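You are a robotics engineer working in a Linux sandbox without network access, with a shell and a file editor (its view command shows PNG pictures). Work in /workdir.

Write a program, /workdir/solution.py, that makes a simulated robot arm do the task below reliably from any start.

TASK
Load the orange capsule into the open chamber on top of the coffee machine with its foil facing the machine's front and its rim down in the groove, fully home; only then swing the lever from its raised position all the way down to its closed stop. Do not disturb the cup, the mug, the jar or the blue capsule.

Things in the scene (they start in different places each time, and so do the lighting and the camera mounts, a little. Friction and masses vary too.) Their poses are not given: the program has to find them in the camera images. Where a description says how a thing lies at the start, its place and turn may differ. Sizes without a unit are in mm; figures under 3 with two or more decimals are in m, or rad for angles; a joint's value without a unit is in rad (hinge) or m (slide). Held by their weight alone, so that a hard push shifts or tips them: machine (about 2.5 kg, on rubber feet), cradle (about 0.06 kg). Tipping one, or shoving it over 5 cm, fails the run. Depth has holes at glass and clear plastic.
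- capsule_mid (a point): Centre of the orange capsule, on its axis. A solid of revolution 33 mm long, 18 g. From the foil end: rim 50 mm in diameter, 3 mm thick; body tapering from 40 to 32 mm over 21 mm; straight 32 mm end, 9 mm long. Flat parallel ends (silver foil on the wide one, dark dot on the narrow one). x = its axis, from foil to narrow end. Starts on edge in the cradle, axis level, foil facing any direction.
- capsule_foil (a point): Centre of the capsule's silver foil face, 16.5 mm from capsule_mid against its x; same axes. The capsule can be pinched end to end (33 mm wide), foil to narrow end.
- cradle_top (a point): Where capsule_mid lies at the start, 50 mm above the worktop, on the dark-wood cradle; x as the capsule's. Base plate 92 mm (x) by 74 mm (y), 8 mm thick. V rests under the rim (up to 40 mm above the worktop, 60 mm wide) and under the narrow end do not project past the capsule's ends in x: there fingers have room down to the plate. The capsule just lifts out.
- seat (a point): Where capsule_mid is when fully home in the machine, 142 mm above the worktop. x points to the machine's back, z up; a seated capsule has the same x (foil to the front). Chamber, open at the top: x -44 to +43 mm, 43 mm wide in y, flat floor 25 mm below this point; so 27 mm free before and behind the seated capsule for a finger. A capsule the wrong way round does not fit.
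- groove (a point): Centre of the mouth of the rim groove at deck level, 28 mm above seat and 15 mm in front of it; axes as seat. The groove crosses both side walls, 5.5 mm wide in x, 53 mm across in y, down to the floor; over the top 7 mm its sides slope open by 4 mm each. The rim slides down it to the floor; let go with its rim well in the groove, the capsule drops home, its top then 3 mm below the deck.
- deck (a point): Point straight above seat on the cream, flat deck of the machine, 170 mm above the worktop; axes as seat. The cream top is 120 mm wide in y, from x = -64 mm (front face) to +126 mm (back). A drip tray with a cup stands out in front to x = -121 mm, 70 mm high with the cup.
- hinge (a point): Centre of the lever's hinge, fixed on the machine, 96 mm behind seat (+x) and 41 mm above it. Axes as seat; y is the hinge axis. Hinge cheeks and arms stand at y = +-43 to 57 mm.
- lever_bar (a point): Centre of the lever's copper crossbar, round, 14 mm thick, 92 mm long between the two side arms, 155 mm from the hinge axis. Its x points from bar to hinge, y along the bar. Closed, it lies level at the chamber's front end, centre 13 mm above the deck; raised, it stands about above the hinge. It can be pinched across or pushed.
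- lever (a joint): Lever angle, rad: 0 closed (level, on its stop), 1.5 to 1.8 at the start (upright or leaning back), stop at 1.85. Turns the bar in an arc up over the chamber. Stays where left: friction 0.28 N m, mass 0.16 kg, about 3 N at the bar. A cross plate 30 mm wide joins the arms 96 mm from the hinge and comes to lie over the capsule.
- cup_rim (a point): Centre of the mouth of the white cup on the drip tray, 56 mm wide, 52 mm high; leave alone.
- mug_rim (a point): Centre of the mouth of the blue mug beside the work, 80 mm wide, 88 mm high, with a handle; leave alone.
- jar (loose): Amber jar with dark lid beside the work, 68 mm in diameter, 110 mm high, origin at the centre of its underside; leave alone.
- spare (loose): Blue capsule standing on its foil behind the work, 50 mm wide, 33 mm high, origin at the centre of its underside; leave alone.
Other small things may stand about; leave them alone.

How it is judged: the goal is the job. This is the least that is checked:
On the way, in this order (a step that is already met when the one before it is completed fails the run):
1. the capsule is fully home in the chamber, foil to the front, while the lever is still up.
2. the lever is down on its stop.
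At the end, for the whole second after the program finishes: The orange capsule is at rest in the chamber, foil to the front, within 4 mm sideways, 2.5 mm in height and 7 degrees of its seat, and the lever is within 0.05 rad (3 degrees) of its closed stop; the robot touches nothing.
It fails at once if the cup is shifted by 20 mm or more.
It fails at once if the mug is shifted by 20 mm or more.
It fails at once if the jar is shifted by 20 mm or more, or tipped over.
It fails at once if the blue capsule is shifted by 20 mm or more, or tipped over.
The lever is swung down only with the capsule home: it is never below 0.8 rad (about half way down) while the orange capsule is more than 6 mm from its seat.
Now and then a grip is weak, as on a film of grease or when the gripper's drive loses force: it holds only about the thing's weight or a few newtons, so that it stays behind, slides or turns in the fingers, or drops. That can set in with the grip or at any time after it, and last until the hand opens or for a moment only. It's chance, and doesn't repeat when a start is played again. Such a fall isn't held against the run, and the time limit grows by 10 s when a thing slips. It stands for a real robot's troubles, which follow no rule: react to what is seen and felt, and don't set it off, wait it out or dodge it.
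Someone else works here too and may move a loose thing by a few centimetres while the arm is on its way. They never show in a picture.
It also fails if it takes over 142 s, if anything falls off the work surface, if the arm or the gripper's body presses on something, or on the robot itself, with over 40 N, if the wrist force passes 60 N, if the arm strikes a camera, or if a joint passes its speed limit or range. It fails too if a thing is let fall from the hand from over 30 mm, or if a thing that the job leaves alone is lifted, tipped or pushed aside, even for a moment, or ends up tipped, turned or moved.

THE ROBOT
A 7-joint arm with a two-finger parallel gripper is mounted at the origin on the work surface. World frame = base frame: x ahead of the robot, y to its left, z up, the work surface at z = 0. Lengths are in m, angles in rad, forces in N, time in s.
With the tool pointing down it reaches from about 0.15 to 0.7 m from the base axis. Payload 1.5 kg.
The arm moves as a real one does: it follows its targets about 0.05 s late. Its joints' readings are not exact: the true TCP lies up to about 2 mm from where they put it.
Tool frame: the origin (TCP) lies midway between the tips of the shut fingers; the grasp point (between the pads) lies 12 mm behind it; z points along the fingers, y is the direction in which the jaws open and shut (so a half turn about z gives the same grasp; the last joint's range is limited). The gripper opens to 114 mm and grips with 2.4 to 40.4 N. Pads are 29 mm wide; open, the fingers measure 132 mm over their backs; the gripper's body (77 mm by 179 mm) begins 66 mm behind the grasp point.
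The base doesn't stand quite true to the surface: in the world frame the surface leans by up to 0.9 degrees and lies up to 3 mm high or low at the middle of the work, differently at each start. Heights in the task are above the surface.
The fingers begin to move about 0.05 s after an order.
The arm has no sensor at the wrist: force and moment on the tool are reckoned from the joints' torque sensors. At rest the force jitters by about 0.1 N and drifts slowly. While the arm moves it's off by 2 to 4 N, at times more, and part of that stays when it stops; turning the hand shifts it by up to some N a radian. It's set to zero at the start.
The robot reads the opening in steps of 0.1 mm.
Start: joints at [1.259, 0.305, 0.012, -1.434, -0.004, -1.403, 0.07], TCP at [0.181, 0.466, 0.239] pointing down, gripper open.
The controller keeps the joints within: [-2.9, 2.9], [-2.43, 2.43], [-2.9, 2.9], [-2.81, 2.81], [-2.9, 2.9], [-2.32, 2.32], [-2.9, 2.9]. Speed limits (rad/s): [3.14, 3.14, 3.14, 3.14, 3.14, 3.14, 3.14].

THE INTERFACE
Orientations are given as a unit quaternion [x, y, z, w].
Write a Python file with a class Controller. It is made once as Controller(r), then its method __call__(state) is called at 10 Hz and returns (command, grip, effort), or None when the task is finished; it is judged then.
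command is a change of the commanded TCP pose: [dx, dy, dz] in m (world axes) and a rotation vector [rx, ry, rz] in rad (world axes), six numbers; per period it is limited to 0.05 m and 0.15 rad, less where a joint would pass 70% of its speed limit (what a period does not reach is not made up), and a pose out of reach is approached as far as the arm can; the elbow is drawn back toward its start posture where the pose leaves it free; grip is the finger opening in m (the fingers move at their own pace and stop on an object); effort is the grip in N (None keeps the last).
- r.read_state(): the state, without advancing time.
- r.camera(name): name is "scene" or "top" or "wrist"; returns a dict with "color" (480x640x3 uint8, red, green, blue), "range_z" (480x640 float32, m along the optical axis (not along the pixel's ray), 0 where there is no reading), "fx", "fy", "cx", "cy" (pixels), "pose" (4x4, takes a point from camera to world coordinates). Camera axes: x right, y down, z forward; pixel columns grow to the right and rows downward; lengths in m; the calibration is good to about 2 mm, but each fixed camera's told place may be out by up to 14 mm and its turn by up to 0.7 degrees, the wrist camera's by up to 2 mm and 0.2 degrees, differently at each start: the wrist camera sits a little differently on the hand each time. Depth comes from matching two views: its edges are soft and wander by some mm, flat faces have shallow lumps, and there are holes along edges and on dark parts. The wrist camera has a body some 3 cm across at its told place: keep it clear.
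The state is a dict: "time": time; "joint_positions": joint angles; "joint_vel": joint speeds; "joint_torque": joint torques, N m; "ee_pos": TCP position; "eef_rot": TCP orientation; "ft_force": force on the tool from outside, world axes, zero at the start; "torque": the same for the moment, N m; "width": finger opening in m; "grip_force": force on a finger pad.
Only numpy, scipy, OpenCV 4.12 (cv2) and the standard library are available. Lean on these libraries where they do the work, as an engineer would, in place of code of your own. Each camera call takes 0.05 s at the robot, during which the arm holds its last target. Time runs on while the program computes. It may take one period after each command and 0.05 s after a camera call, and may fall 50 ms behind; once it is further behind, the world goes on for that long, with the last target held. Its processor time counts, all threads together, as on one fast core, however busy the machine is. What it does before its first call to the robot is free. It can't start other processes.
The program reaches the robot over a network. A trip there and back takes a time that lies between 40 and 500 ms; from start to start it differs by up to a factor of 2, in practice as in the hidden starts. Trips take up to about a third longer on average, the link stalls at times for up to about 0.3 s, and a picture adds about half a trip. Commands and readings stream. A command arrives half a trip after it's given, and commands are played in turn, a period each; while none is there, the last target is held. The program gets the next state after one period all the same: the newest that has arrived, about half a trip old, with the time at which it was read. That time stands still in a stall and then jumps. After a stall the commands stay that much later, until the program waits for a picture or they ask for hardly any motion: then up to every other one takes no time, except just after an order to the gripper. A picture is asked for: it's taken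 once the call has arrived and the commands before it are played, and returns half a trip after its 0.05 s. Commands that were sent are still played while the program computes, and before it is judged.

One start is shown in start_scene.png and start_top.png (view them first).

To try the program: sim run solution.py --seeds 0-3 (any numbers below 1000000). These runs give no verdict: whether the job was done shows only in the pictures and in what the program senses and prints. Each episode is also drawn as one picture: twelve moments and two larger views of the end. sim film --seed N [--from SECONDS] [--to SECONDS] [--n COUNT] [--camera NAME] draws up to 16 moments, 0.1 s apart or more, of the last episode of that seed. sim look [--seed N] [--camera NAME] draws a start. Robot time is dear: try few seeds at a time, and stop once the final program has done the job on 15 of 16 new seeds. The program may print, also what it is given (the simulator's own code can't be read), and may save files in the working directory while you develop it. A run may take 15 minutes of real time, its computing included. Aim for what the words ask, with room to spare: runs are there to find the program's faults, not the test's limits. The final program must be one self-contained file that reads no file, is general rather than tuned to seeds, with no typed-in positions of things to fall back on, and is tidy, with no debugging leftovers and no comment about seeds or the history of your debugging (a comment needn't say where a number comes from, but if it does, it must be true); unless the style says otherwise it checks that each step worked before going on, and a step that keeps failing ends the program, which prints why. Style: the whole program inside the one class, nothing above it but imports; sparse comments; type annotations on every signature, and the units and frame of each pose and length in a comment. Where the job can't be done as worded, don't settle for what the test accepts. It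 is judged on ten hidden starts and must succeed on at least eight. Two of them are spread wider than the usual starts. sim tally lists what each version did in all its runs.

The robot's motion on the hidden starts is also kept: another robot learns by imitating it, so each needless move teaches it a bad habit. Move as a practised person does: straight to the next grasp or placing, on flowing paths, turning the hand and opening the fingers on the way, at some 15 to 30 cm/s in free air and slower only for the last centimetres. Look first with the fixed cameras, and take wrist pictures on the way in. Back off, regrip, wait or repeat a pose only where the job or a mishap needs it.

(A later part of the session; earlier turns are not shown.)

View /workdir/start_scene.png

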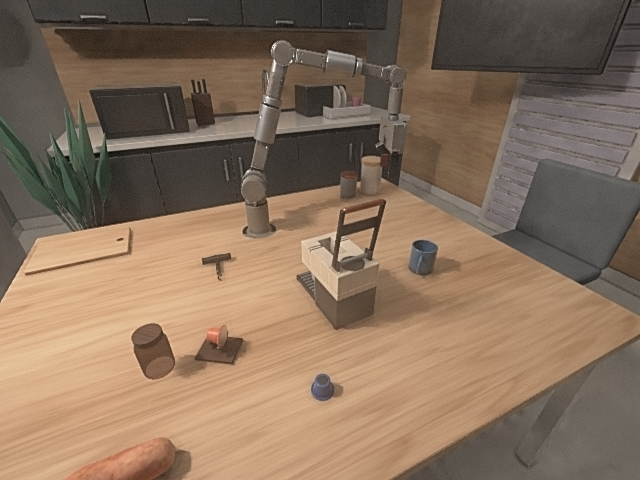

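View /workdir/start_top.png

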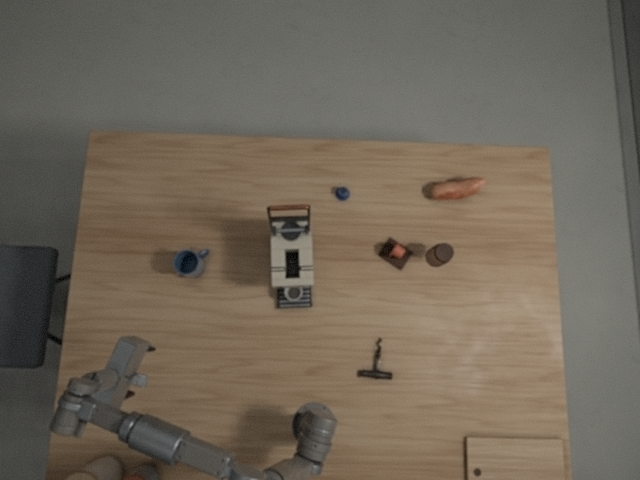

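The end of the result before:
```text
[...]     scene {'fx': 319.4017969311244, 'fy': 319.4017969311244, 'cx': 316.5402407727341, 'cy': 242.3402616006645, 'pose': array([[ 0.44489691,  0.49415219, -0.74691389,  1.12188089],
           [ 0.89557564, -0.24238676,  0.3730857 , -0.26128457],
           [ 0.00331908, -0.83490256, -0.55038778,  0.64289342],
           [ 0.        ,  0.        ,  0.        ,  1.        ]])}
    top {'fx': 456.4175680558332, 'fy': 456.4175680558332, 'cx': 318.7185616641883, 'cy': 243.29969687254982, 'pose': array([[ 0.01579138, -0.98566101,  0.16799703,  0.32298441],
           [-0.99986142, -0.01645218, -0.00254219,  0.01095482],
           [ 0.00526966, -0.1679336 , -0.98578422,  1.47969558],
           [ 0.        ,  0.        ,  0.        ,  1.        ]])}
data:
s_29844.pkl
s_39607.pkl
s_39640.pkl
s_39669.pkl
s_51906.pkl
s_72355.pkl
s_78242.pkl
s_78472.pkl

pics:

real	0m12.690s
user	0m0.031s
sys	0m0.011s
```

```bash
cd /workdir; i=0; for k in 72355 78242 39640 78472 51906 39669 29844 39607; do mv data/s_$k.pkl data/start$i.pkl; i=$((i+1)); done; ls . pics
cat > dev/v.py <<'E'
import pickle,cv2,numpy as np
D=[pickle.load(open(f'data/start{i}.pkl','rb')) for i in range(8)]
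for n,(a,b,c,d) in (('top',(130,380,120,520)),('scene',(170,440,80,512))):
    ims=[cv2.resize(x[n]['color'][a:b,c:d,::-1],None,fx=1.8,fy=1.8,interpolation=cv2.INTER_CUBIC) for x in D]
    cv2.imwrite(f'pics/{n}s.png',np.vstack([np.hstack(ims[i:i+2]) for i in range(0,8,2)]))
cv2.imwrite('pics/w.png',D[0]['wrist']['color'][:,:,::-1])
from scipy.spatial.transform import Rotation as R
for x in D:
    T=np.eye(4);T[:3,:3]=R.from_quat(x['st']['eef_rot']).as_matrix();T[:3,3]=x['st']['ee_pos']
    print((np.linalg.inv(T)@x['wrist']['pose']).round(4)[:3])
print(T)
E
python3 dev/v.py; python3 -c "import matplotlib"
```

View /workdir/pics/tops.png

View /workdir/pics/scenes.png

View /workdir/pics/w.png

```text
.:
data
dev
pics
start_scene.png
start_top.png

pics:
[[-2.000e-04 -9.562e-01 -2.926e-01  8.330e-02]
 [ 1.000e+00 -2.000e-04  2.000e-04 -1.440e-02]
 [-3.000e-04 -2.926e-01  9.562e-01 -1.640e-01]]
[[-2.000e-04 -9.562e-01 -2.927e-01  8.330e-02]
 [ 1.000e+00 -3.000e-04  2.000e-04 -1.440e-02]
 [-3.000e-04 -2.927e-01  9.562e-01 -1.639e-01]]
[[-1.000e-04 -9.562e-01 -2.926e-01  8.330e-02]
 [ 1.000e+00 -2.000e-04  3.000e-04 -1.440e-02]
 [-3.000e-04 -2.926e-01  9.562e-01 -1.640e-01]]
[[-3.000e-04 -9.563e-01 -2.925e-01  8.330e-02]
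 [ 1.000e+00 -4.000e-04  3.000e-04 -1.430e-02]
 [-4.000e-04 -2.925e-01  9.563e-01 -1.640e-01]]
[[-0.000e+00 -9.562e-01 -2.927e-01  8.330e-02]
 [ 1.000e+00 -1.000e-04  2.000e-04 -1.450e-02]
 [-2.000e-04 -2.927e-01  9.562e-01 -1.639e-01]]
[[ 4.000e-04 -9.562e-01 -2.926e-01  8.330e-02]
 [ 1.000e+00  3.000e-04  4.000e-04 -1.480e-02]
 [-3.000e-04 -2.926e-01  9.562e-01 -1.640e-01]]
[[-0.     -0.9562 -0.2928  0.0832]
 [ 1.     -0.      0.     -0.0146]
 [-0.     -0.2928  0.9562 -0.1639]]
[[-1.500e-03 -9.562e-01 -2.926e-01  8.330e-02]
 [ 1.000e+00 -1.500e-03 -1.000e-04 -1.360e-02]
 [-3.000e-04 -2.926e-01  9.562e-01 -1.640e-01]]
[[ 3.59449213e-01  9.33144661e-01 -6.10777461e-03  1.78073893e-01]
 [ 9.33161352e-01 -3.59457645e-01 -3.05876407e-04  4.66179165e-01]
 [-2.48091321e-03 -5.58959217e-03 -9.99981301e-01  2.36445995e-01]
 [ 0.00000000e+00  0.00000000e+00  0.00000000e+00  1.00000000e+00]]
Traceback (most recent call last):
  File "<string>", line 1, in <module>
    import matplotlib
ModuleNotFoundError: No module named 'matplotlib'
```

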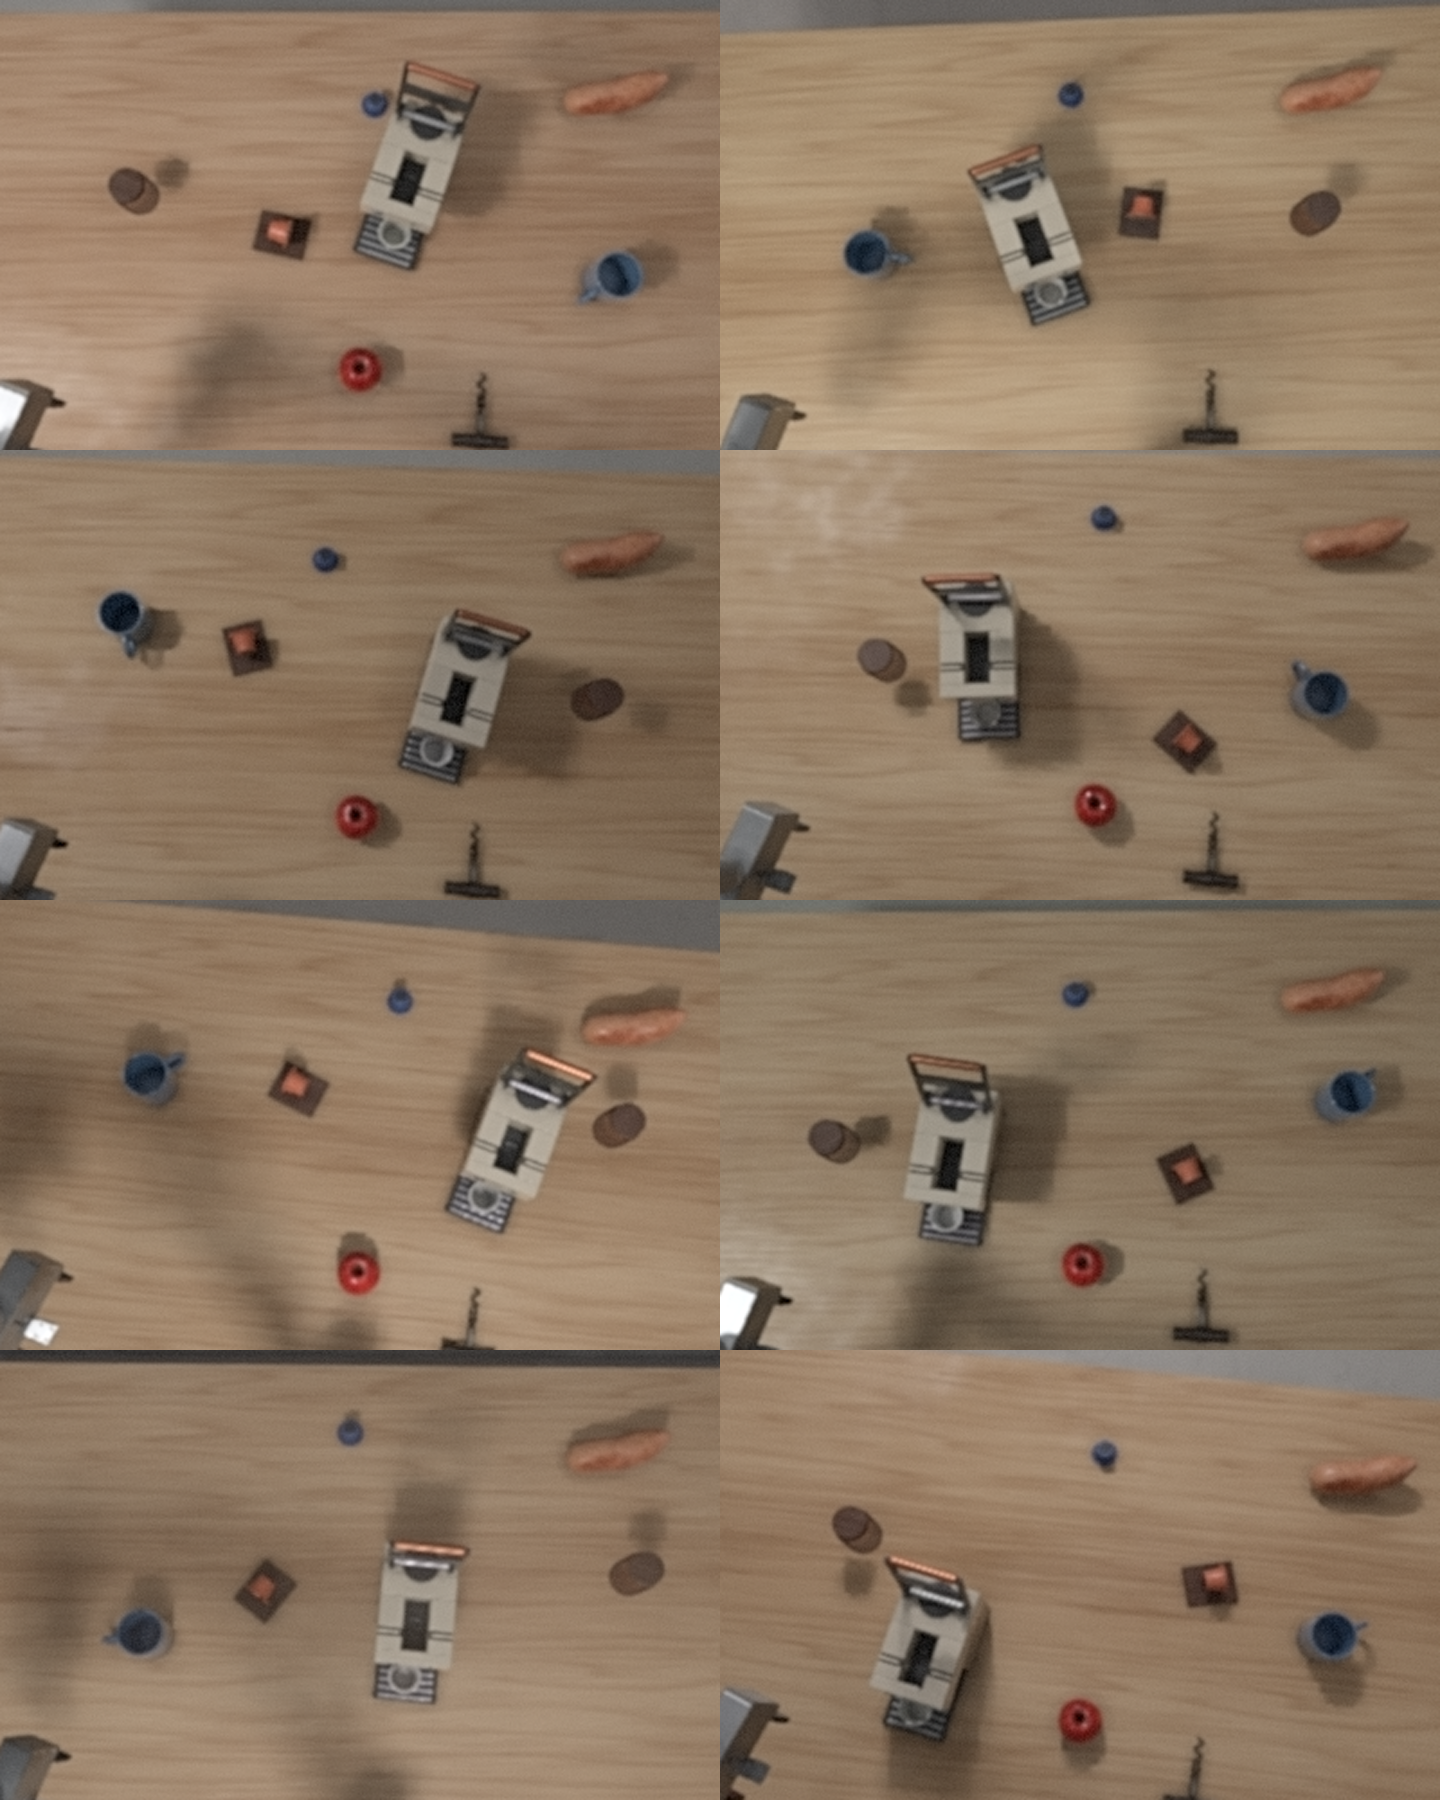

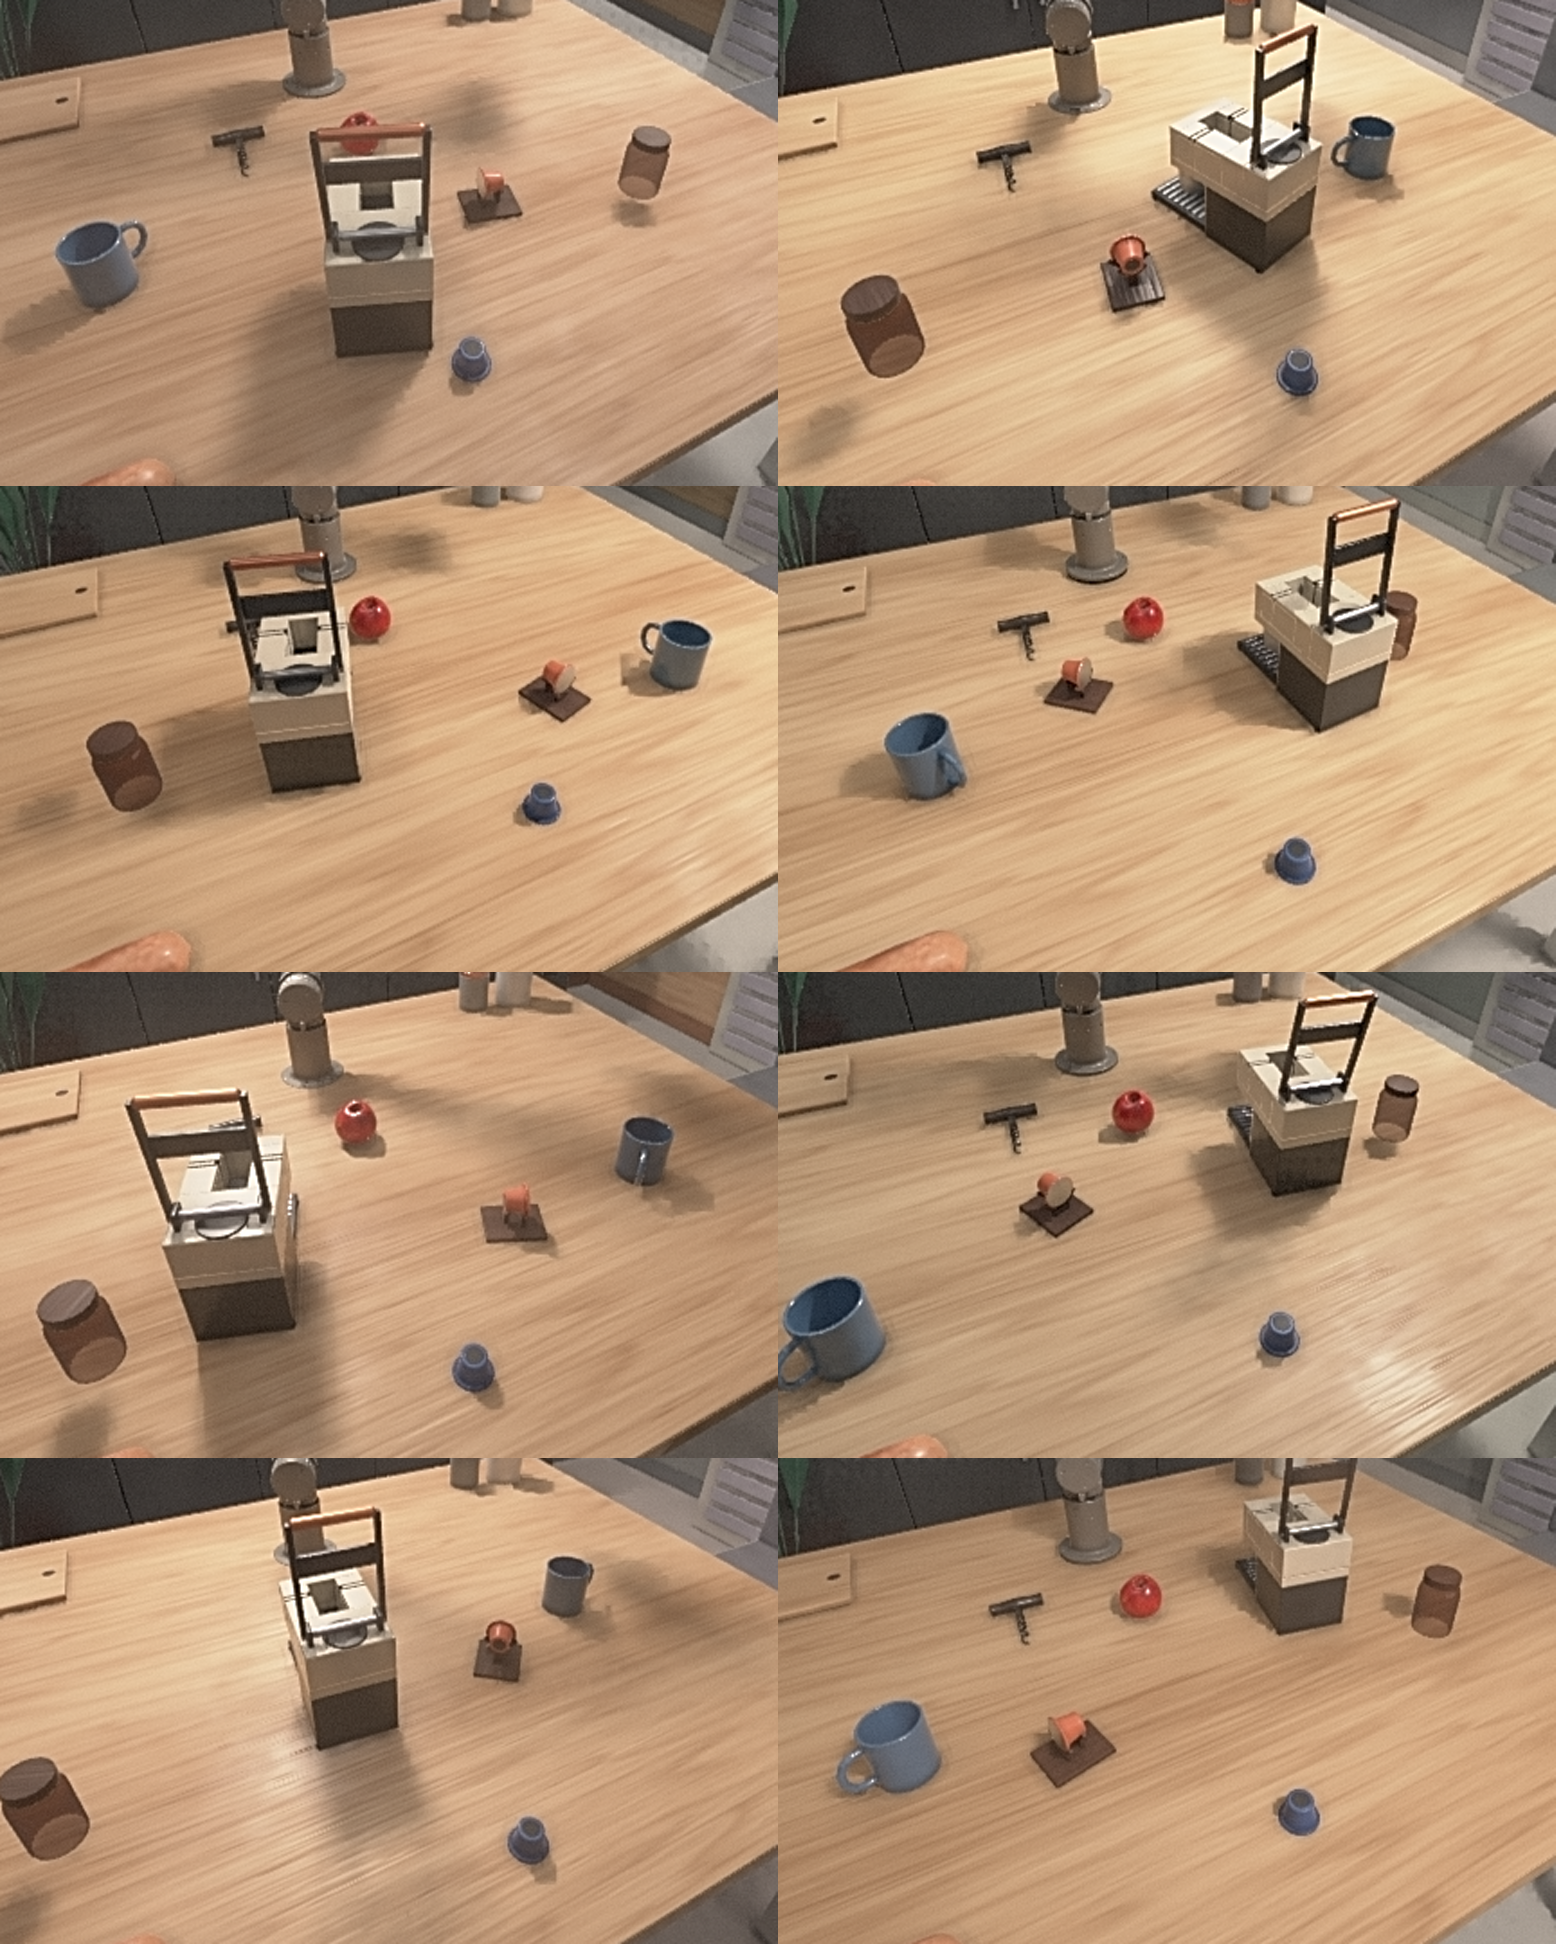

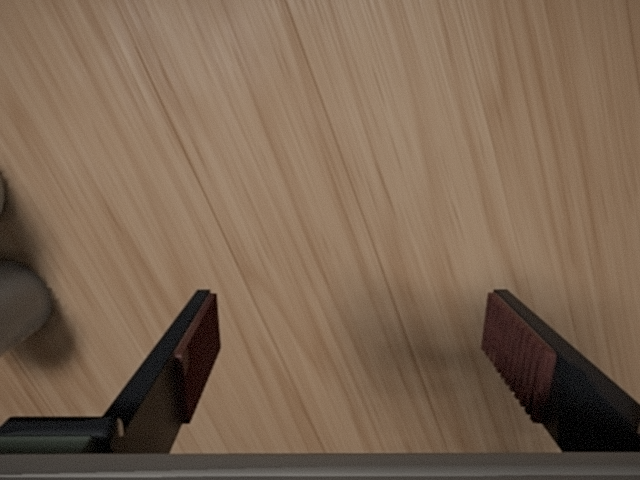

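```bash
cd /workdir; cat > dev/u.py <<'E'
import pickle,cv2,numpy as np
def cloud(c):
    v,u=np.mgrid[:480,:640]; z=c['range_z']
    P=np.stack([(u-c['cx'])/c['fx']*z,(v-c['cy'])/c['fy']*z,z],-1)
    return P@c['pose'][:3,:3].T+c['pose'][:3,3]
def hm(c,lo=-0.02,hi=0.2):
    P=cloud(c); im=cv2.applyColorMap(np.clip((P[...,2]-lo)/(hi-lo)*255,0,255).astype(np.uint8),cv2.COLORMAP_TURBO); im[c['range_z']==0]=0; return im
E
cat > dev/v2.py <<'E'
from u import *
D=[pickle.load(open(f'data/start{i}.pkl','rb')) for i in range(8)]
rows=[]
for x in D[:3]:
    r=[]
    for n,(a,b,c,d) in (('top',(130,380,170,470)),('scene',(170,420,150,450))):
        r.append(cv2.resize(hm(x[n])[a:b,c:d],None,fx=2.4,fy=2.4,interpolation=cv2.INTER_NEAREST))
    rows.append(np.hstack(r))
cv2.imwrite('pics/d.png',np.vstack(rows))
E
python3 dev/v2.py; sim look --seed 0 --camera foo; sim tally
```

View /workdir/pics/d.png

```text
version 1, dev/cap.py: 8 runs, on seeds 0-7; peak wrist force 0 N, highest fall 0 mm, largest shift of a thing to be left alone 0 mm
The program as it stands hasn't run.
refused: cameras: scene, top, wrist
```

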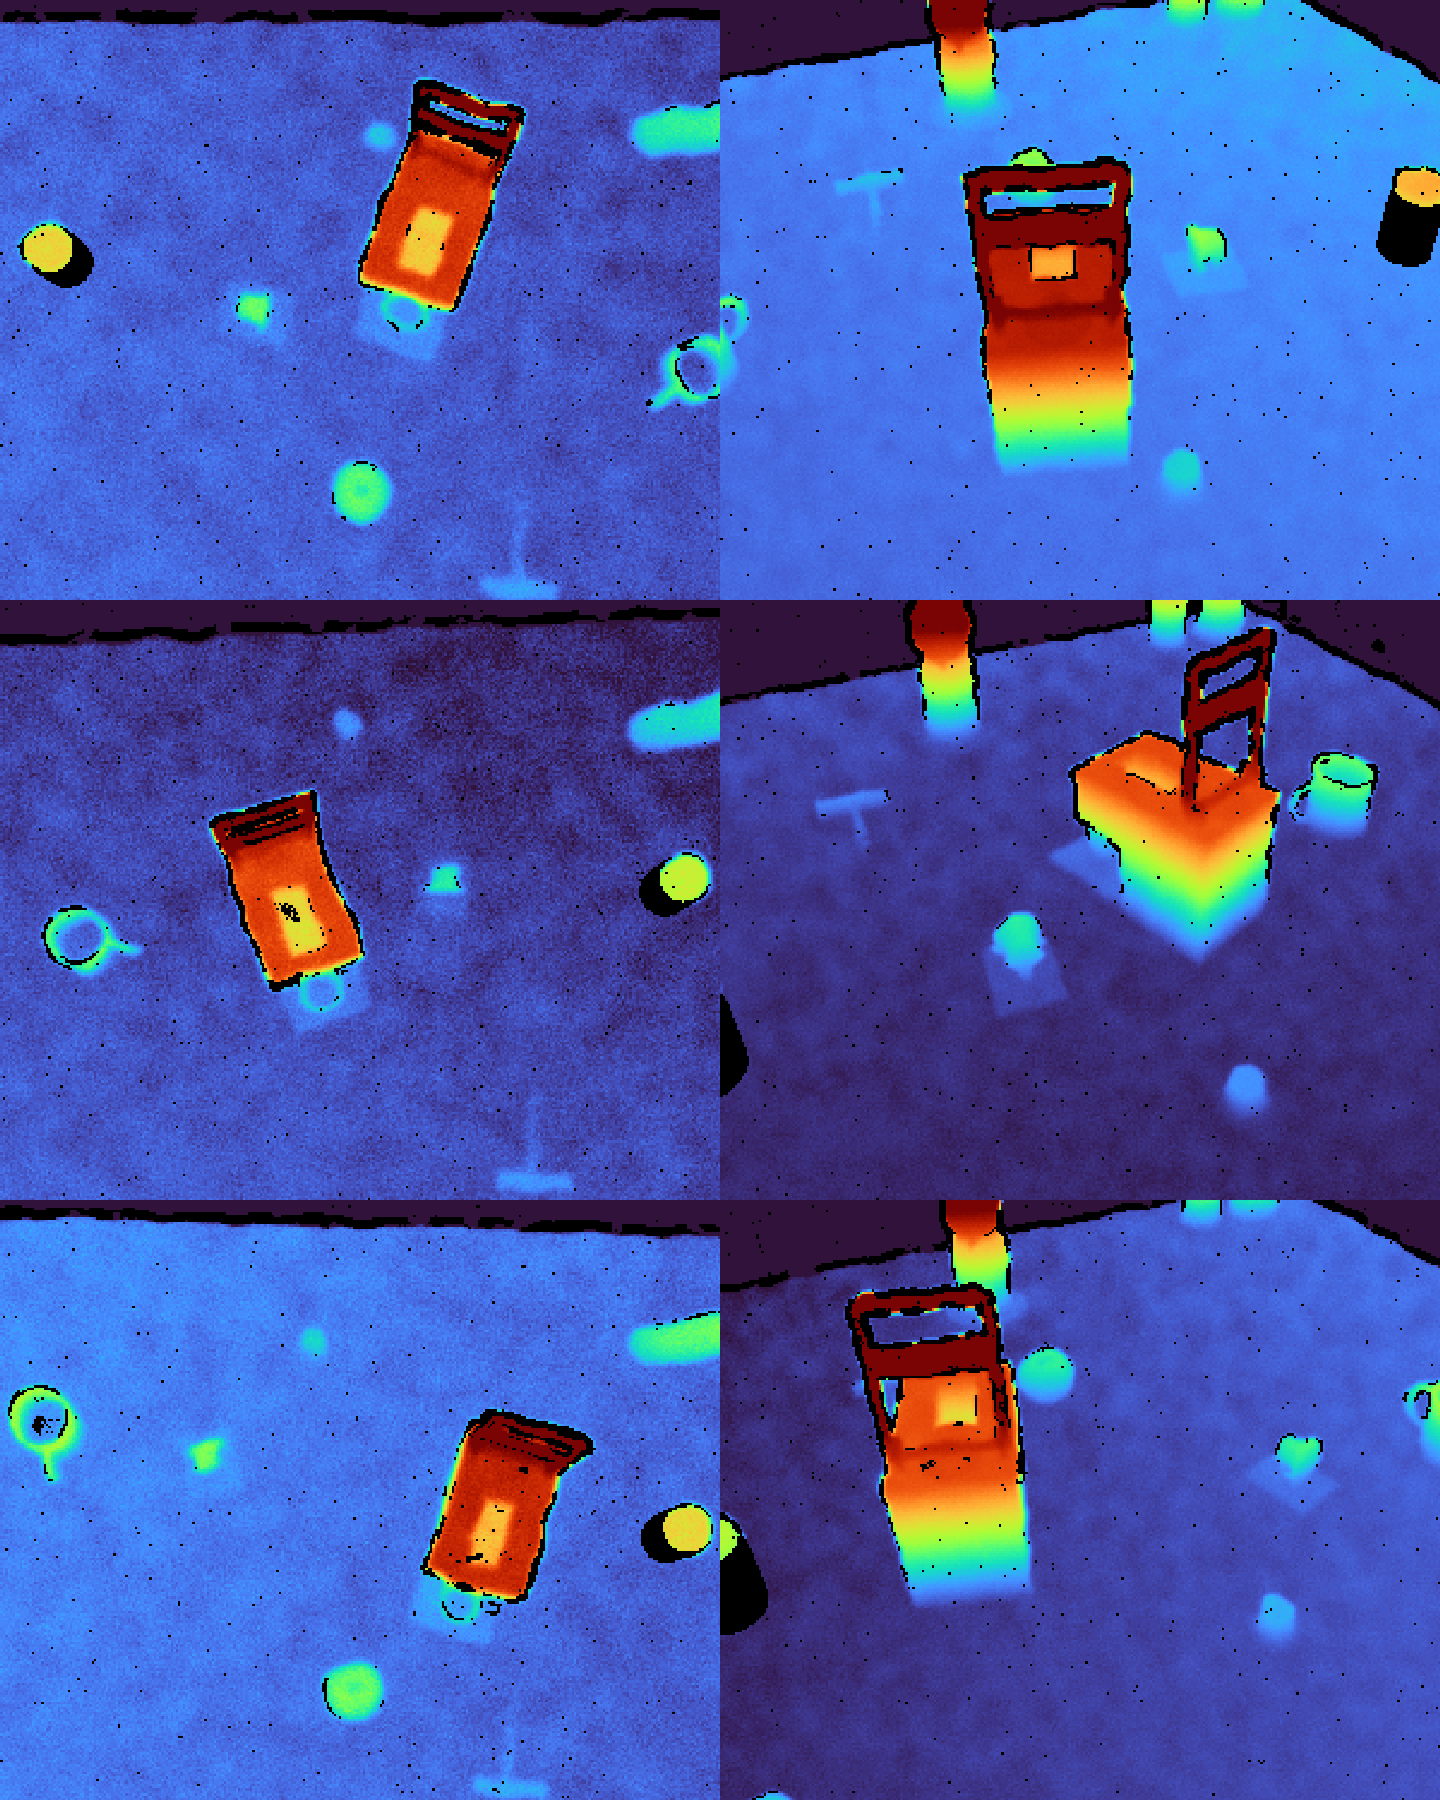

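```bash
cd /workdir; cat > dev/v3.py <<'E'
from u import *
from scipy.spatial.transform import Rotation as R
D=[pickle.load(open(f'data/start{i}.pkl','rb')) for i in range(8)]
def heights(c):
    P=cloud(c); ok=(c['range_z']>0)&(P[...,0]>0.1)&(P[...,0]<0.85)&(abs(P[...,1])<0.55)
    Q=P[ok&(abs(P[...,2])<0.04)][::7]; A=np.c_[Q[:,:2],np.ones(len(Q))]; k=np.ones(len(Q),bool)
    for t in (0.015,0.008,0.005,0.005):
        w=np.linalg.lstsq(A[k],Q[k,2],rcond=None)[0]; k=abs(A@w-Q[:,2])<t
    P[...,2]-=P[...,:2]@w[:2]+w[2]
    return P,ok,w
for i,x in enumerate(D):
  for n in ('top','scene'):
    c=x[n];P,ok,w=heights(c); print(i,n,w.round(4))
    hsv=cv2.cvtColor(c['color'],cv2.COLOR_RGB2HSV)
    m=(ok&(P[...,2]>0.025)).astype(np.uint8)
    N,L,S,_=cv2.connectedComponentsWithStats(m)
    for j in range(1,N):
        if S[j,4]<40: continue
        Q=P[L==j]; e=cv2.erode((L==j).astype(np.uint8),np.ones((5,5)))>0
        if not e.any() or Q[:,2].max()>0.1: continue
        h=np.median(hsv[e],0)
        if 30<h[0]<160: continue
        print('   ',S[j,4],Q.mean(0).round(3),np.percentile(Q[:,2],95).round(3),np.round(cv2.minAreaRect(Q[:,:2].astype(np.float32))[1],3),h,np.median(c['color'][e],0))
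    print('    table',np.median(hsv[ok],0),np.median(c['color'][ok],0))
a=cv2.resize(D[1]['scene']['color'][40:200,330:460,::-1],None,fx=5,fy=5,interpolation=cv2.INTER_CUBIC)
b=cv2.resize(D[1]['top']['color'][320:480,40:200,::-1],None,fx=5,fy=5,interpolation=cv2.INTER_CUBIC)
cv2.imwrite('pics/g.png',np.hstack([a,b]))
E
python3 dev/v3.py
```

View /workdir/pics/g.png

```text
0 top [-0.0033  0.0106  0.0044]
    959 [ 0.763 -0.45   0.057] 0.078 [0.069 0.19 ] [ 10. 118. 152.] [152. 107.  82.]
    186 [0.522 0.146 0.054] 0.074 [0.046 0.055] [  7. 119. 174.] [174. 110.  93.]
    493 [0.287 0.011 0.057] 0.071 [0.076 0.074] [  1. 174. 121.] [121.  42.  38.]
    table [ 14.  83. 151.] [151. 124. 102.]
0 scene [-0.0082  0.0169  0.0186]
    74 [0.269 0.011 0.065] 0.072 [0.06  0.102] [  5. 156. 112.] [112.  54.  43.]
    203 [0.513 0.143 0.052] 0.069 [0.038 0.092] [  8.  129.  159.5] [159.5 104.   79.5]
    3410 [ 0.764 -0.441  0.058] 0.077 [0.074 0.181] [ 10. 118. 175.] [175. 122.  94.]
    table [ 13.  90. 179.] [179. 142. 114.]
1 top [-0.0166  0.0095  0.0027]
    940 [ 0.752 -0.43   0.057] 0.077 [0.073 0.198] [ 10. 117. 153.] [153. 107.  82.]
    150 [ 0.543 -0.076  0.051] 0.068 [0.049 0.04 ] [  7. 135. 150.] [150.  90.  71.]
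    table [ 16.  82. 158.] [158. 135. 107.]
1 scene [-0.0101  0.0053 -0.0048]
    682 [0.497 0.377 0.06 ] 0.083 [0.103 0.189] [17. 22. 78.] [78. 76. 74.]
    377 [ 0.558 -0.099  0.053] 0.069 [0.053 0.086] [  7. 138. 165.] [165.   94.5  73. ]
    2557 [ 0.77  -0.422  0.056] 0.071 [0.158 0.07 ] [ 10.  119.  192.5] [192.5 132.  102. ]
    table [ 15.  91. 211.] [211. 171. 133.]
2 top [0.0076 0.0127 0.0064]
    862 [ 0.771 -0.448  0.058] 0.077 [0.064 0.19 ] [ 10. 120. 125.] [125.  86.  67.]
    159 [0.596 0.215 0.052] 0.068 [0.043 0.051] [  7. 136. 141.] [141.  83.  66.]
    482 [0.291 0.014 0.057] 0.071 [0.074 0.077] [  2. 168. 107.] [107.  42.  38.]
    table [ 15.  84. 133.] [133. 111.  89.]
2 scene [ 0.0029  0.0218 -0.0062]
    868 [0.616 0.428 0.058] 0.08 [0.119 0.171] [17. 40. 91.] [91. 85. 79.]
    233 [0.583 0.22  0.051] 0.067 [0.047 0.091] [ 10. 114. 171.] [171. 121.  98.]
    3859 [ 0.771 -0.44   0.058] 0.078 [0.081 0.192] [ 10. 129. 184.] [184. 122.  91.]
    table [ 15. 100. 201.] [201. 159. 121.]
3 top [ 0.0129 -0.0039 -0.0058]
    934 [ 0.761 -0.462  0.057] 0.077 [0.071 0.184] [ 10. 119. 135.] [135.  94.  72.]
    184 [ 0.395 -0.159  0.051] 0.07 [0.042 0.052] [  7. 142. 124.] [124.   71.   55.5]
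    476 [ 0.281 -0.003  0.057] 0.072 [0.077 0.072] [  2. 173. 109.] [109.  40.  35.]
    table [ 16.  81. 141.] [141. 120.  96.]
3 scene [ 0.0179  0.0005 -0.0179]
    335 [0.295 0.001 0.05 ] 0.064 [0.071 0.128] [  2.  181.5 162. ] [162.  54.  47.]
    225 [ 0.404 -0.148  0.05 ] 0.067 [0.052 0.073] [  9. 119. 160.] [160. 104.  80.]
    3899 [ 0.777 -0.445  0.058] 0.077 [0.079 0.186] [ 10. 128. 197.] [197. 132.  98.]
    table [ 15.  95. 209.] [209. 170. 131.]
4 top [-0.0127 -0.0015 -0.0073]
    951 [ 0.747 -0.454  0.057] 0.078 [0.072 0.187] [ 10. 115. 160.] [160. 111.  87.]
    153 [0.593 0.154 0.05 ] 0.068 [0.047 0.052] [  7. 131. 181.] [181. 110.  88.]
    515 [0.27  0.014 0.058] 0.072 [0.077 0.078] [  2. 175. 147.] [147.  51.  45.]
    table [ 15.  83. 151.] [151. 125. 101.]
4 scene [-0.015  -0.0023  0.0231]
    361 [0.292 0.001 0.05 ] 0.066 [0.074 0.098] [  4. 153. 136.] [136.  65.  54.]
    780 [0.587 0.4   0.061] 0.082 [0.082 0.141] [13. 23. 72.] [71. 66. 65.]
    228 [0.599 0.148 0.051] 0.068 [0.041 0.079] [  7. 141. 151.] [151.   85.   64.5]
    2815 [ 0.765 -0.426  0.056] 0.075 [0.172 0.07 ] [ 10. 119. 172.] [172. 119.  92.]
    table [ 14.  94. 190.] [190. 150. 117.]
5 top [-0.0013  0.0128 -0.0035]
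    938 [ 0.753 -0.452  0.058] 0.081 [0.069 0.182] [ 10. 117. 130.] [130.  91.  70.]
    144 [ 0.437 -0.174  0.052] 0.07 [0.04  0.052] [  7. 132. 151.] [151.  92.  73.]
    486 [0.278 0.01  0.055] 0.067 [0.079 0.071] [  2. 177. 113.] [113.   38.5  35. ]
    table [ 17.  76. 131.] [131. 113.  92.]
5 scene [-0.0051  0.0079  0.0028]
    356 [ 0.294 -0.003  0.05 ] 0.066 [0.07  0.123] [  2. 178. 125.] [125.  44.  38.]
    290 [ 0.448 -0.184  0.051] 0.071 [0.05  0.078] [ 14.  93. 144.] [144. 114.  89.]
    3371 [ 0.774 -0.44   0.057] 0.076 [0.074 0.177] [ 10. 123. 177.] [177. 121.  92.]
    table [ 15.  88. 189.] [189. 155. 122.]
6 top [-0.0101 -0.0059  0.0119]
    903 [ 0.761 -0.455  0.057] 0.076 [0.067 0.182] [ 10. 113. 147.] [147. 102.  80.]
    144 [0.503 0.172 0.051] 0.069 [0.05  0.041] [  8. 131. 132.] [132.  80.  64.]
    table [ 15.  78. 147.] [147. 123. 102.]
6 scene [-0.0053  0.0039  0.0067]
    585 [0.432 0.377 0.061] 0.081 [0.081 0.192] [12. 49. 86.] [86. 76. 69.]
    263 [0.509 0.181 0.052] 0.067 [0.055 0.101] [  8.  132.5 146. ] [146.  93.  71.]
    2682 [ 0.774 -0.423  0.056] 0.072 [0.071 0.163] [ 10. 121. 176.] [176. 121.  93.]
    table [ 14.  92. 198.] [198. 158. 125.]
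7 top [ 0.0144  0.0106 -0.0102]
    1009 [ 0.764 -0.451  0.058] 0.079 [0.071 0.191] [ 10. 116. 142.] [142.  99.  78.]
    193 [ 0.548 -0.203  0.052] 0.068 [0.051 0.058] [  6.  123.5 150. ] [150.  93.  77.]
    519 [0.28  0.005 0.057] 0.07 [0.077 0.075] [  1. 177. 118.] [118.  40.  36.]
    table [ 14.  86. 143.] [143. 118.  95.]
7 scene [0.0008 0.0157 0.001 ]
    379 [0.289 0.012 0.051] 0.067 [0.074 0.085] [  2. 171. 164.] [164.  65.  56.]
    296 [ 0.539 -0.196  0.052] 0.069 [0.044 0.077] [  7. 142. 200.] [200. 115.  87.]
    2702 [ 0.757 -0.418  0.056] 0.072 [0.161 0.07 ] [ 10. 121. 197.] [197. 135. 103.]
    table [ 14. 100. 191.] [191. 151. 116.]
```

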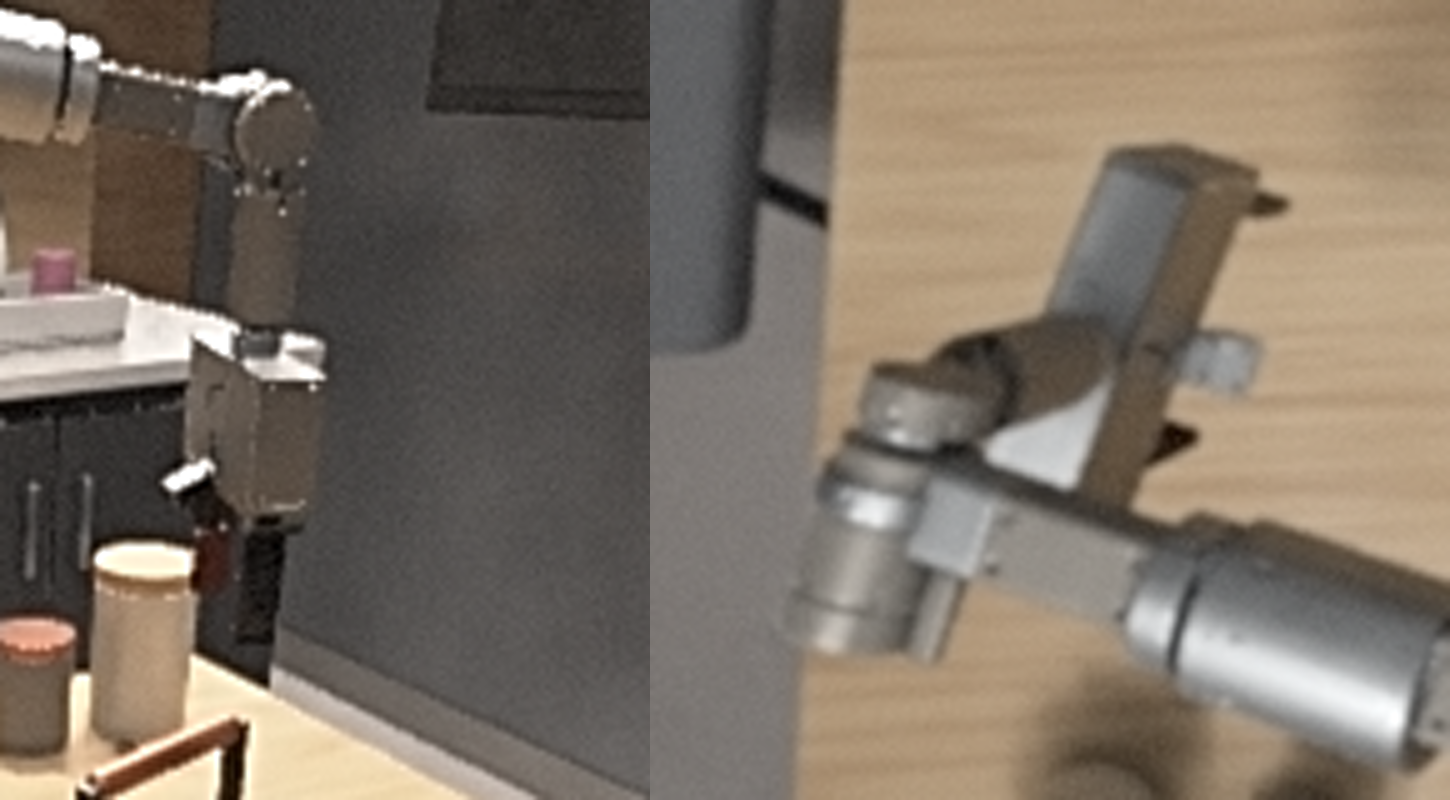

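```bash
cd /workdir; cat > dev/probe.py <<'E'
import numpy as np, pickle, cv2
from scipy.spatial.transform import Rotation as R
from scipy.ndimage import uniform_filter1d
def cloud(c):
    v,u=np.mgrid[:480,:640]; z=c['range_z']
    P=np.stack([(u-c['cx'])/c['fx']*z,(v-c['cy'])/c['fy']*z,z],-1)
    return P@c['pose'][:3,:3].T+c['pose'][:3,3]
def heights(c):
    P=cloud(c); ok=(c['range_z']>0)&(P[...,0]>0.2)&(P[...,0]<0.85)&(abs(P[...,1])<0.55)
    Q=P[ok&(abs(P[...,2])<0.04)][::7]; A=np.c_[Q[:,:2],np.ones(len(Q))]; k=np.ones(len(Q),bool)
    for t in (0.015,0.008,0.005,0.005):
        w=np.linalg.lstsq(A[k],Q[k,2],rcond=None)[0]; k=abs(A@w-Q[:,2])<t
    P[...,2]-=P[...,:2]@w[:2]+w[2]
    return P,ok,w
def rot(p): return R.from_euler('ZXY',[p[3],np.pi+p[4],p[5]])
class Controller:
    def __init__(s, r):
        s.r=r; s.g=s.run(); s.log=[]; s.pics=[]; s.grip=0.114
    def __call__(s, st):
        s.st=st
        o=next(s.g,None)
        s.log.append((st,s.cmd.copy()))
        if o is None: pickle.dump((s.log,s.pics),open(f'/workdir/data/p_{s.k}.pkl','wb'))
        return o
    def move(s,*w,v=0.25):
        W=np.array([s.cmd,*w]); d=np.diff(W,axis=0)
        T=np.r_[0,np.cumsum(np.maximum(np.linalg.norm(d[:,:3],axis=1)/v,np.linalg.norm(d[:,3:],axis=1)/1.2)+1e-6)]
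        t=np.arange(-0.1,T[-1]+0.3,0.1)
        Q=uniform_filter1d(np.stack([np.interp(t,T,c) for c in W.T],1),5,axis=0,mode='nearest')
        for q in Q:
            c=np.r_[q[:3]-s.cmd[:3],(rot(q)*rot(s.cmd).inv()).as_rotvec()]; s.cmd=q
            yield c,s.grip,20
    def wait(s,n):
        for _ in range(n): yield np.zeros(6),s.grip,20
    def pic(s,n):
        c=s.r.camera(n); st=s.r.read_state(); s.pics.append((n,c,st,s.cmd.copy()))
        print(n,round(st['time'],2),((st['ee_pos']-s.cmd[:3])*1e3).round(1),(R.from_quat(st['eef_rot'])*rot(s.cmd).inv()).as_rotvec().round(4),st['joint_positions'].round(2),st['ft_force'].round(1)); return c
    def run(s):
        e=R.from_quat(s.st['eef_rot']).as_matrix()
        s.cmd=np.r_[s.st['ee_pos'],np.arctan2(e[1,0],e[0,0]),0,0]
        c=s.pic('top'); s.pic('scene'); s.k=int(abs(c['pose'][0,3])*1e7)%100000
        P,ok,w=heights(c)
        N,L,S,_=cv2.connectedComponentsWithStats((ok&(P[...,2]>0.025)).astype(np.uint8))
        hsv=cv2.cvtColor(c['color'],cv2.COLOR_RGB2HSV)
        for j in range(1,N):
            if 110<S[j,4]<260 and P[L==j][:,2].max()>0.055: cap=P[L==j].mean(0)
        N,L,S,_=cv2.connectedComponentsWithStats((ok&(abs(P[...,2]-0.17)<0.01)).astype(np.uint8))
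        m=L==1+S[1:,4].argmax(); H=np.zeros(m.shape,np.uint8); cv2.fillConvexPoly(H,cv2.convexHull(cv2.findNonZero(m.astype(np.uint8))),1)
        Q=P[(cv2.erode(H,np.ones((7,7)))>0)&ok&(abs(P[...,2]-0.125)<0.02)][:,:2]; seat=Q.mean(0)
        ax=np.linalg.svd(Q-seat)[2][0]; ax*=np.sign(ax[0]); yaw=np.arctan2(ax[1],ax[0]); print(cap,seat,yaw)
        s.grip=0.07
        yield from s.move([0.3,0.1,0.25,0.5,0,0],[*cap[:2],0.25,0.,0,0],[*cap[:2],0.125,0.,0,0]); s.pic('wrist')
        yield from s.wait(5); s.pic('wrist'); s.pic('scene')
        s.grip=0.033
        h=seat-0.045*ax
        yield from s.move([*cap[:2],0.25,0,0,0],[*(h-0.05*ax),0.25,yaw-1,0,0],[*h,0.22,yaw-np.pi/2,0,0]); s.pic('wrist'); s.pic('scene'); s.pic('top')
        yield from s.move([*(h-0.02*ax),0.22,yaw,0,0],[*h,0.22,yaw+np.pi/2,0,0]); s.pic('wrist'); s.pic('scene')
        s.grip=0
        yield from s.move([*h,0.39,yaw+np.pi/2,0,0]); s.pic('wrist'); s.pic('scene')
        yield from s.move([*(seat+0.16*ax),0.39,yaw+np.pi/2,0,0]); s.pic('wrist'); s.pic('scene')
E
sim run dev/probe.py --seeds 2-3; ls data pics
```

```text
seed 2: ran (21.45 s, 0.05 s of it while the program computed)
  peaks (forces smoothed over 0.04 s; joint_speed as a share of its limit): {'wrist_N': 6.7, 'joint_speed': 0.71}
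  printed:
    top 0.33 [0.  0.  0.1] [0.0034 0.0049 0.    ] [ 1.26  0.3   0.01 -1.43  0.   -1.4   0.07] [ 0.  -0.6 -0.5]
    scene 0.8 [0.  0.  0.1] [0.0034 0.0049 0.    ] [ 1.26  0.3   0.01 -1.43  0.   -1.4   0.07] [ 0.6 -0.5 -0.2]
    [0.59651533 0.21603275 0.05255193] [ 0.4857695  -0.15356278] -0.2687852941862068
    wrist 5.15 [ 3.2 -1.6  1.1] [ 0.0006 -0.0018 -0.0039] [ 0.46  0.71 -0.13 -1.13  0.09 -1.31  0.35] [-0.6 -1.1 -0.1]
    wrist 6.18 [ 2.7 -1.8 -0.5] [-0.0006  0.0012 -0.0035] [ 0.44  0.7  -0.09 -1.14  0.06 -1.31  0.36] [-0.4 -0.5 -0.3]
    scene 6.7 [ 2.8 -1.7  0.3] [ 0.     -0.0001 -0.0035] [ 0.44  0.7  -0.09 -1.14  0.06 -1.31  0.36] [-0.3 -2.1 -0.9]
    wrist 10.25 [ 1.9 -1.7  1.5] [ 0.0008 -0.0018 -0.0065] [ 0.02  0.3  -0.35 -1.52  0.11 -1.34  1.51] [-2.1 -1.1 -0.8]
    scene 10.7 [ 2.7 -1.7  0.3] [ 0.0001  0.0001 -0.0043] [ 0.02  0.31 -0.35 -1.51  0.11 -1.34  1.51] [-1.4 -0.3 -0.4]
    top 11.24 [ 2.7 -1.8  0.3] [-0.      0.0001 -0.0037] [ 0.02  0.31 -0.35 -1.51  0.11 -1.34  1.51] [-1.4 -1.  -0.4]
    wrist 14.9 [ 2.8 -2.1  0.4] [-0.0008 -0.0006  0.0003] [-0.33  0.23  0.11 -1.58 -0.03 -1.33 -1.52] [-0.2 -0.6 -0.8]
    scene 15.43 [ 2.8 -1.7  0.3] [-0.     -0.     -0.0029] [-0.33  0.23  0.11 -1.58 -0.02 -1.33 -1.52] [-0.4  0.3  0. ]
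    wrist 17.09 [ 2.5 -1.2  0.6] [ 0.0003  0.0004 -0.0027] [-0.32  0.22  0.11 -1.13 -0.03 -1.79 -1.52] [ 0.3 -0.8 -1.3]
    scene 17.57 [ 2.8 -1.7  0.5] [ 0.     -0.0002 -0.0035] [-0.32  0.22  0.11 -1.13 -0.03 -1.79 -1.52] [ 0.1 -0.6 -1.9]
    wrist 19.48 [-23.9   4.1  -9. ] [-0.0072  0.0052 -0.0015] [-0.41  0.8   1.16 -0.21 -1.   -2.24 -1.47] [ 0.2 -0.5 -1.5]
    scene 19.95 [-21.9   6.2  -9.3] [-0.0075  0.002   0.0075] [-0.41  0.8   1.16 -0.21 -1.   -2.24 -1.47] [-0.2 -0.6 -0.7]
seed 3: ran (23.22 s)
  peaks (forces smoothed over 0.04 s; joint_speed as a share of its limit): {'wrist_N': 4.83, 'joint_speed': 0.86}
  printed:
    top 0.46 [0.3 0.  0.1] [-0.0011  0.0056 -0.0003] [ 1.26  0.31  0.01 -1.43  0.   -1.4   0.07] [-0.3 -0.4 -1.3]
    scene 1.15 [0.2 0.  0.1] [-0.0011  0.0059 -0.0002] [ 1.26  0.31  0.01 -1.43  0.   -1.4   0.07] [ 0.3 -1.2 -2.6]
    [ 0.39478042 -0.15720455  0.05084371] [0.51664724 0.20335911] 0.10819581039526367
    wrist 5.52 [ 1.7 -0.8  2.9] [ 0.     -0.0013 -0.0004] [ 0.05  0.32 -0.44 -1.78  0.15 -1.07 -0.44] [ 1.  -1.7 -1.9]
    wrist 6.66 [ 1.3 -1.3  2.5] [ 0.      0.0003 -0.0015] [ 0.    0.31 -0.37 -1.79  0.13 -1.07 -0.42] [ 0.3 -0.3  0.2]
    scene 7.32 [ 1.3 -1.3  2.6] [ 0.     -0.     -0.0015] [ 0.    0.31 -0.37 -1.79  0.13 -1.07 -0.42] [-0.1 -1.1 -0.1]
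    wrist 10.86 [ 1.6 -2.2  3.5] [ 0.0009 -0.0018 -0.0045] [ 0.5   0.35 -0.06 -1.42  0.02 -1.37  1.91] [-0.8 -2.1 -0.7]
    scene 11.51 [ 1.3 -1.1  2.6] [ 0.     -0.0001 -0.0013] [ 0.51  0.35 -0.07 -1.42  0.02 -1.37  1.9 ] [-1.3 -2.3 -2.2]
    top 12.18 [ 1.3 -1.1  2.6] [-0.      0.0001 -0.0011] [ 0.51  0.35 -0.07 -1.42  0.02 -1.37  1.9 ] [-1.4 -2.2 -2.3]
    wrist 16.02 [ 1.7 -2.5  2.6] [-0.0008 -0.0004 -0.0006] [ 0.27  0.31  0.26 -1.47 -0.08 -1.37 -1.15] [-0.3 -1.4 -1.4]
    scene 16.67 [ 1.3 -1.3  2.6] [-0.0001  0.0001 -0.0012] [ 0.27  0.31  0.26 -1.47 -0.08 -1.37 -1.15] [-1.5 -1.2 -1.7]
    wrist 18.44 [ 1.1 -0.4  3. ] [ 0.0013 -0.0005 -0.    ] [ 0.31  0.33  0.24 -0.98 -0.08 -1.84 -1.16] [ 0.6 -1.9 -2.5]
    scene 19.09 [ 1.4 -1.3  2.8] [ 0.0003 -0.0003 -0.0016] [ 0.31  0.33  0.24 -0.98 -0.08 -1.84 -1.16] [ 0.3 -0.2 -2.4]
    wrist 21.07 [-61.2  -1.3  -8.1] [-0.0395 -0.0285  0.0483] [ 0.2   0.83  1.55 -0.23 -1.41 -2.27 -1.26] [-0.1 -0.5 -1.8]
    scene 21.71 [-61.4  -1.1  -8.1] [-0.0379 -0.0275  0.0511] [ 0.19  0.83  1.56 -0.24 -1.41 -2.28 -1.26] [-0.4 -1.3 -0.9]
seed 2 drawn, picture: /workdir/pics/film_10_2.png
seed 3 drawn, picture: /workdir/pics/film_10_3.png
2 run
data:
p_39640.pkl
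p_78472.pkl
start0.pkl
start1.pkl
start2.pkl
start3.pkl
start4.pkl
start5.pkl
start6.pkl
start7.pkl

pics:
d.png
film_10_2.png
film_10_3.png
g.png
scenes.png
tops.png
w.png
```

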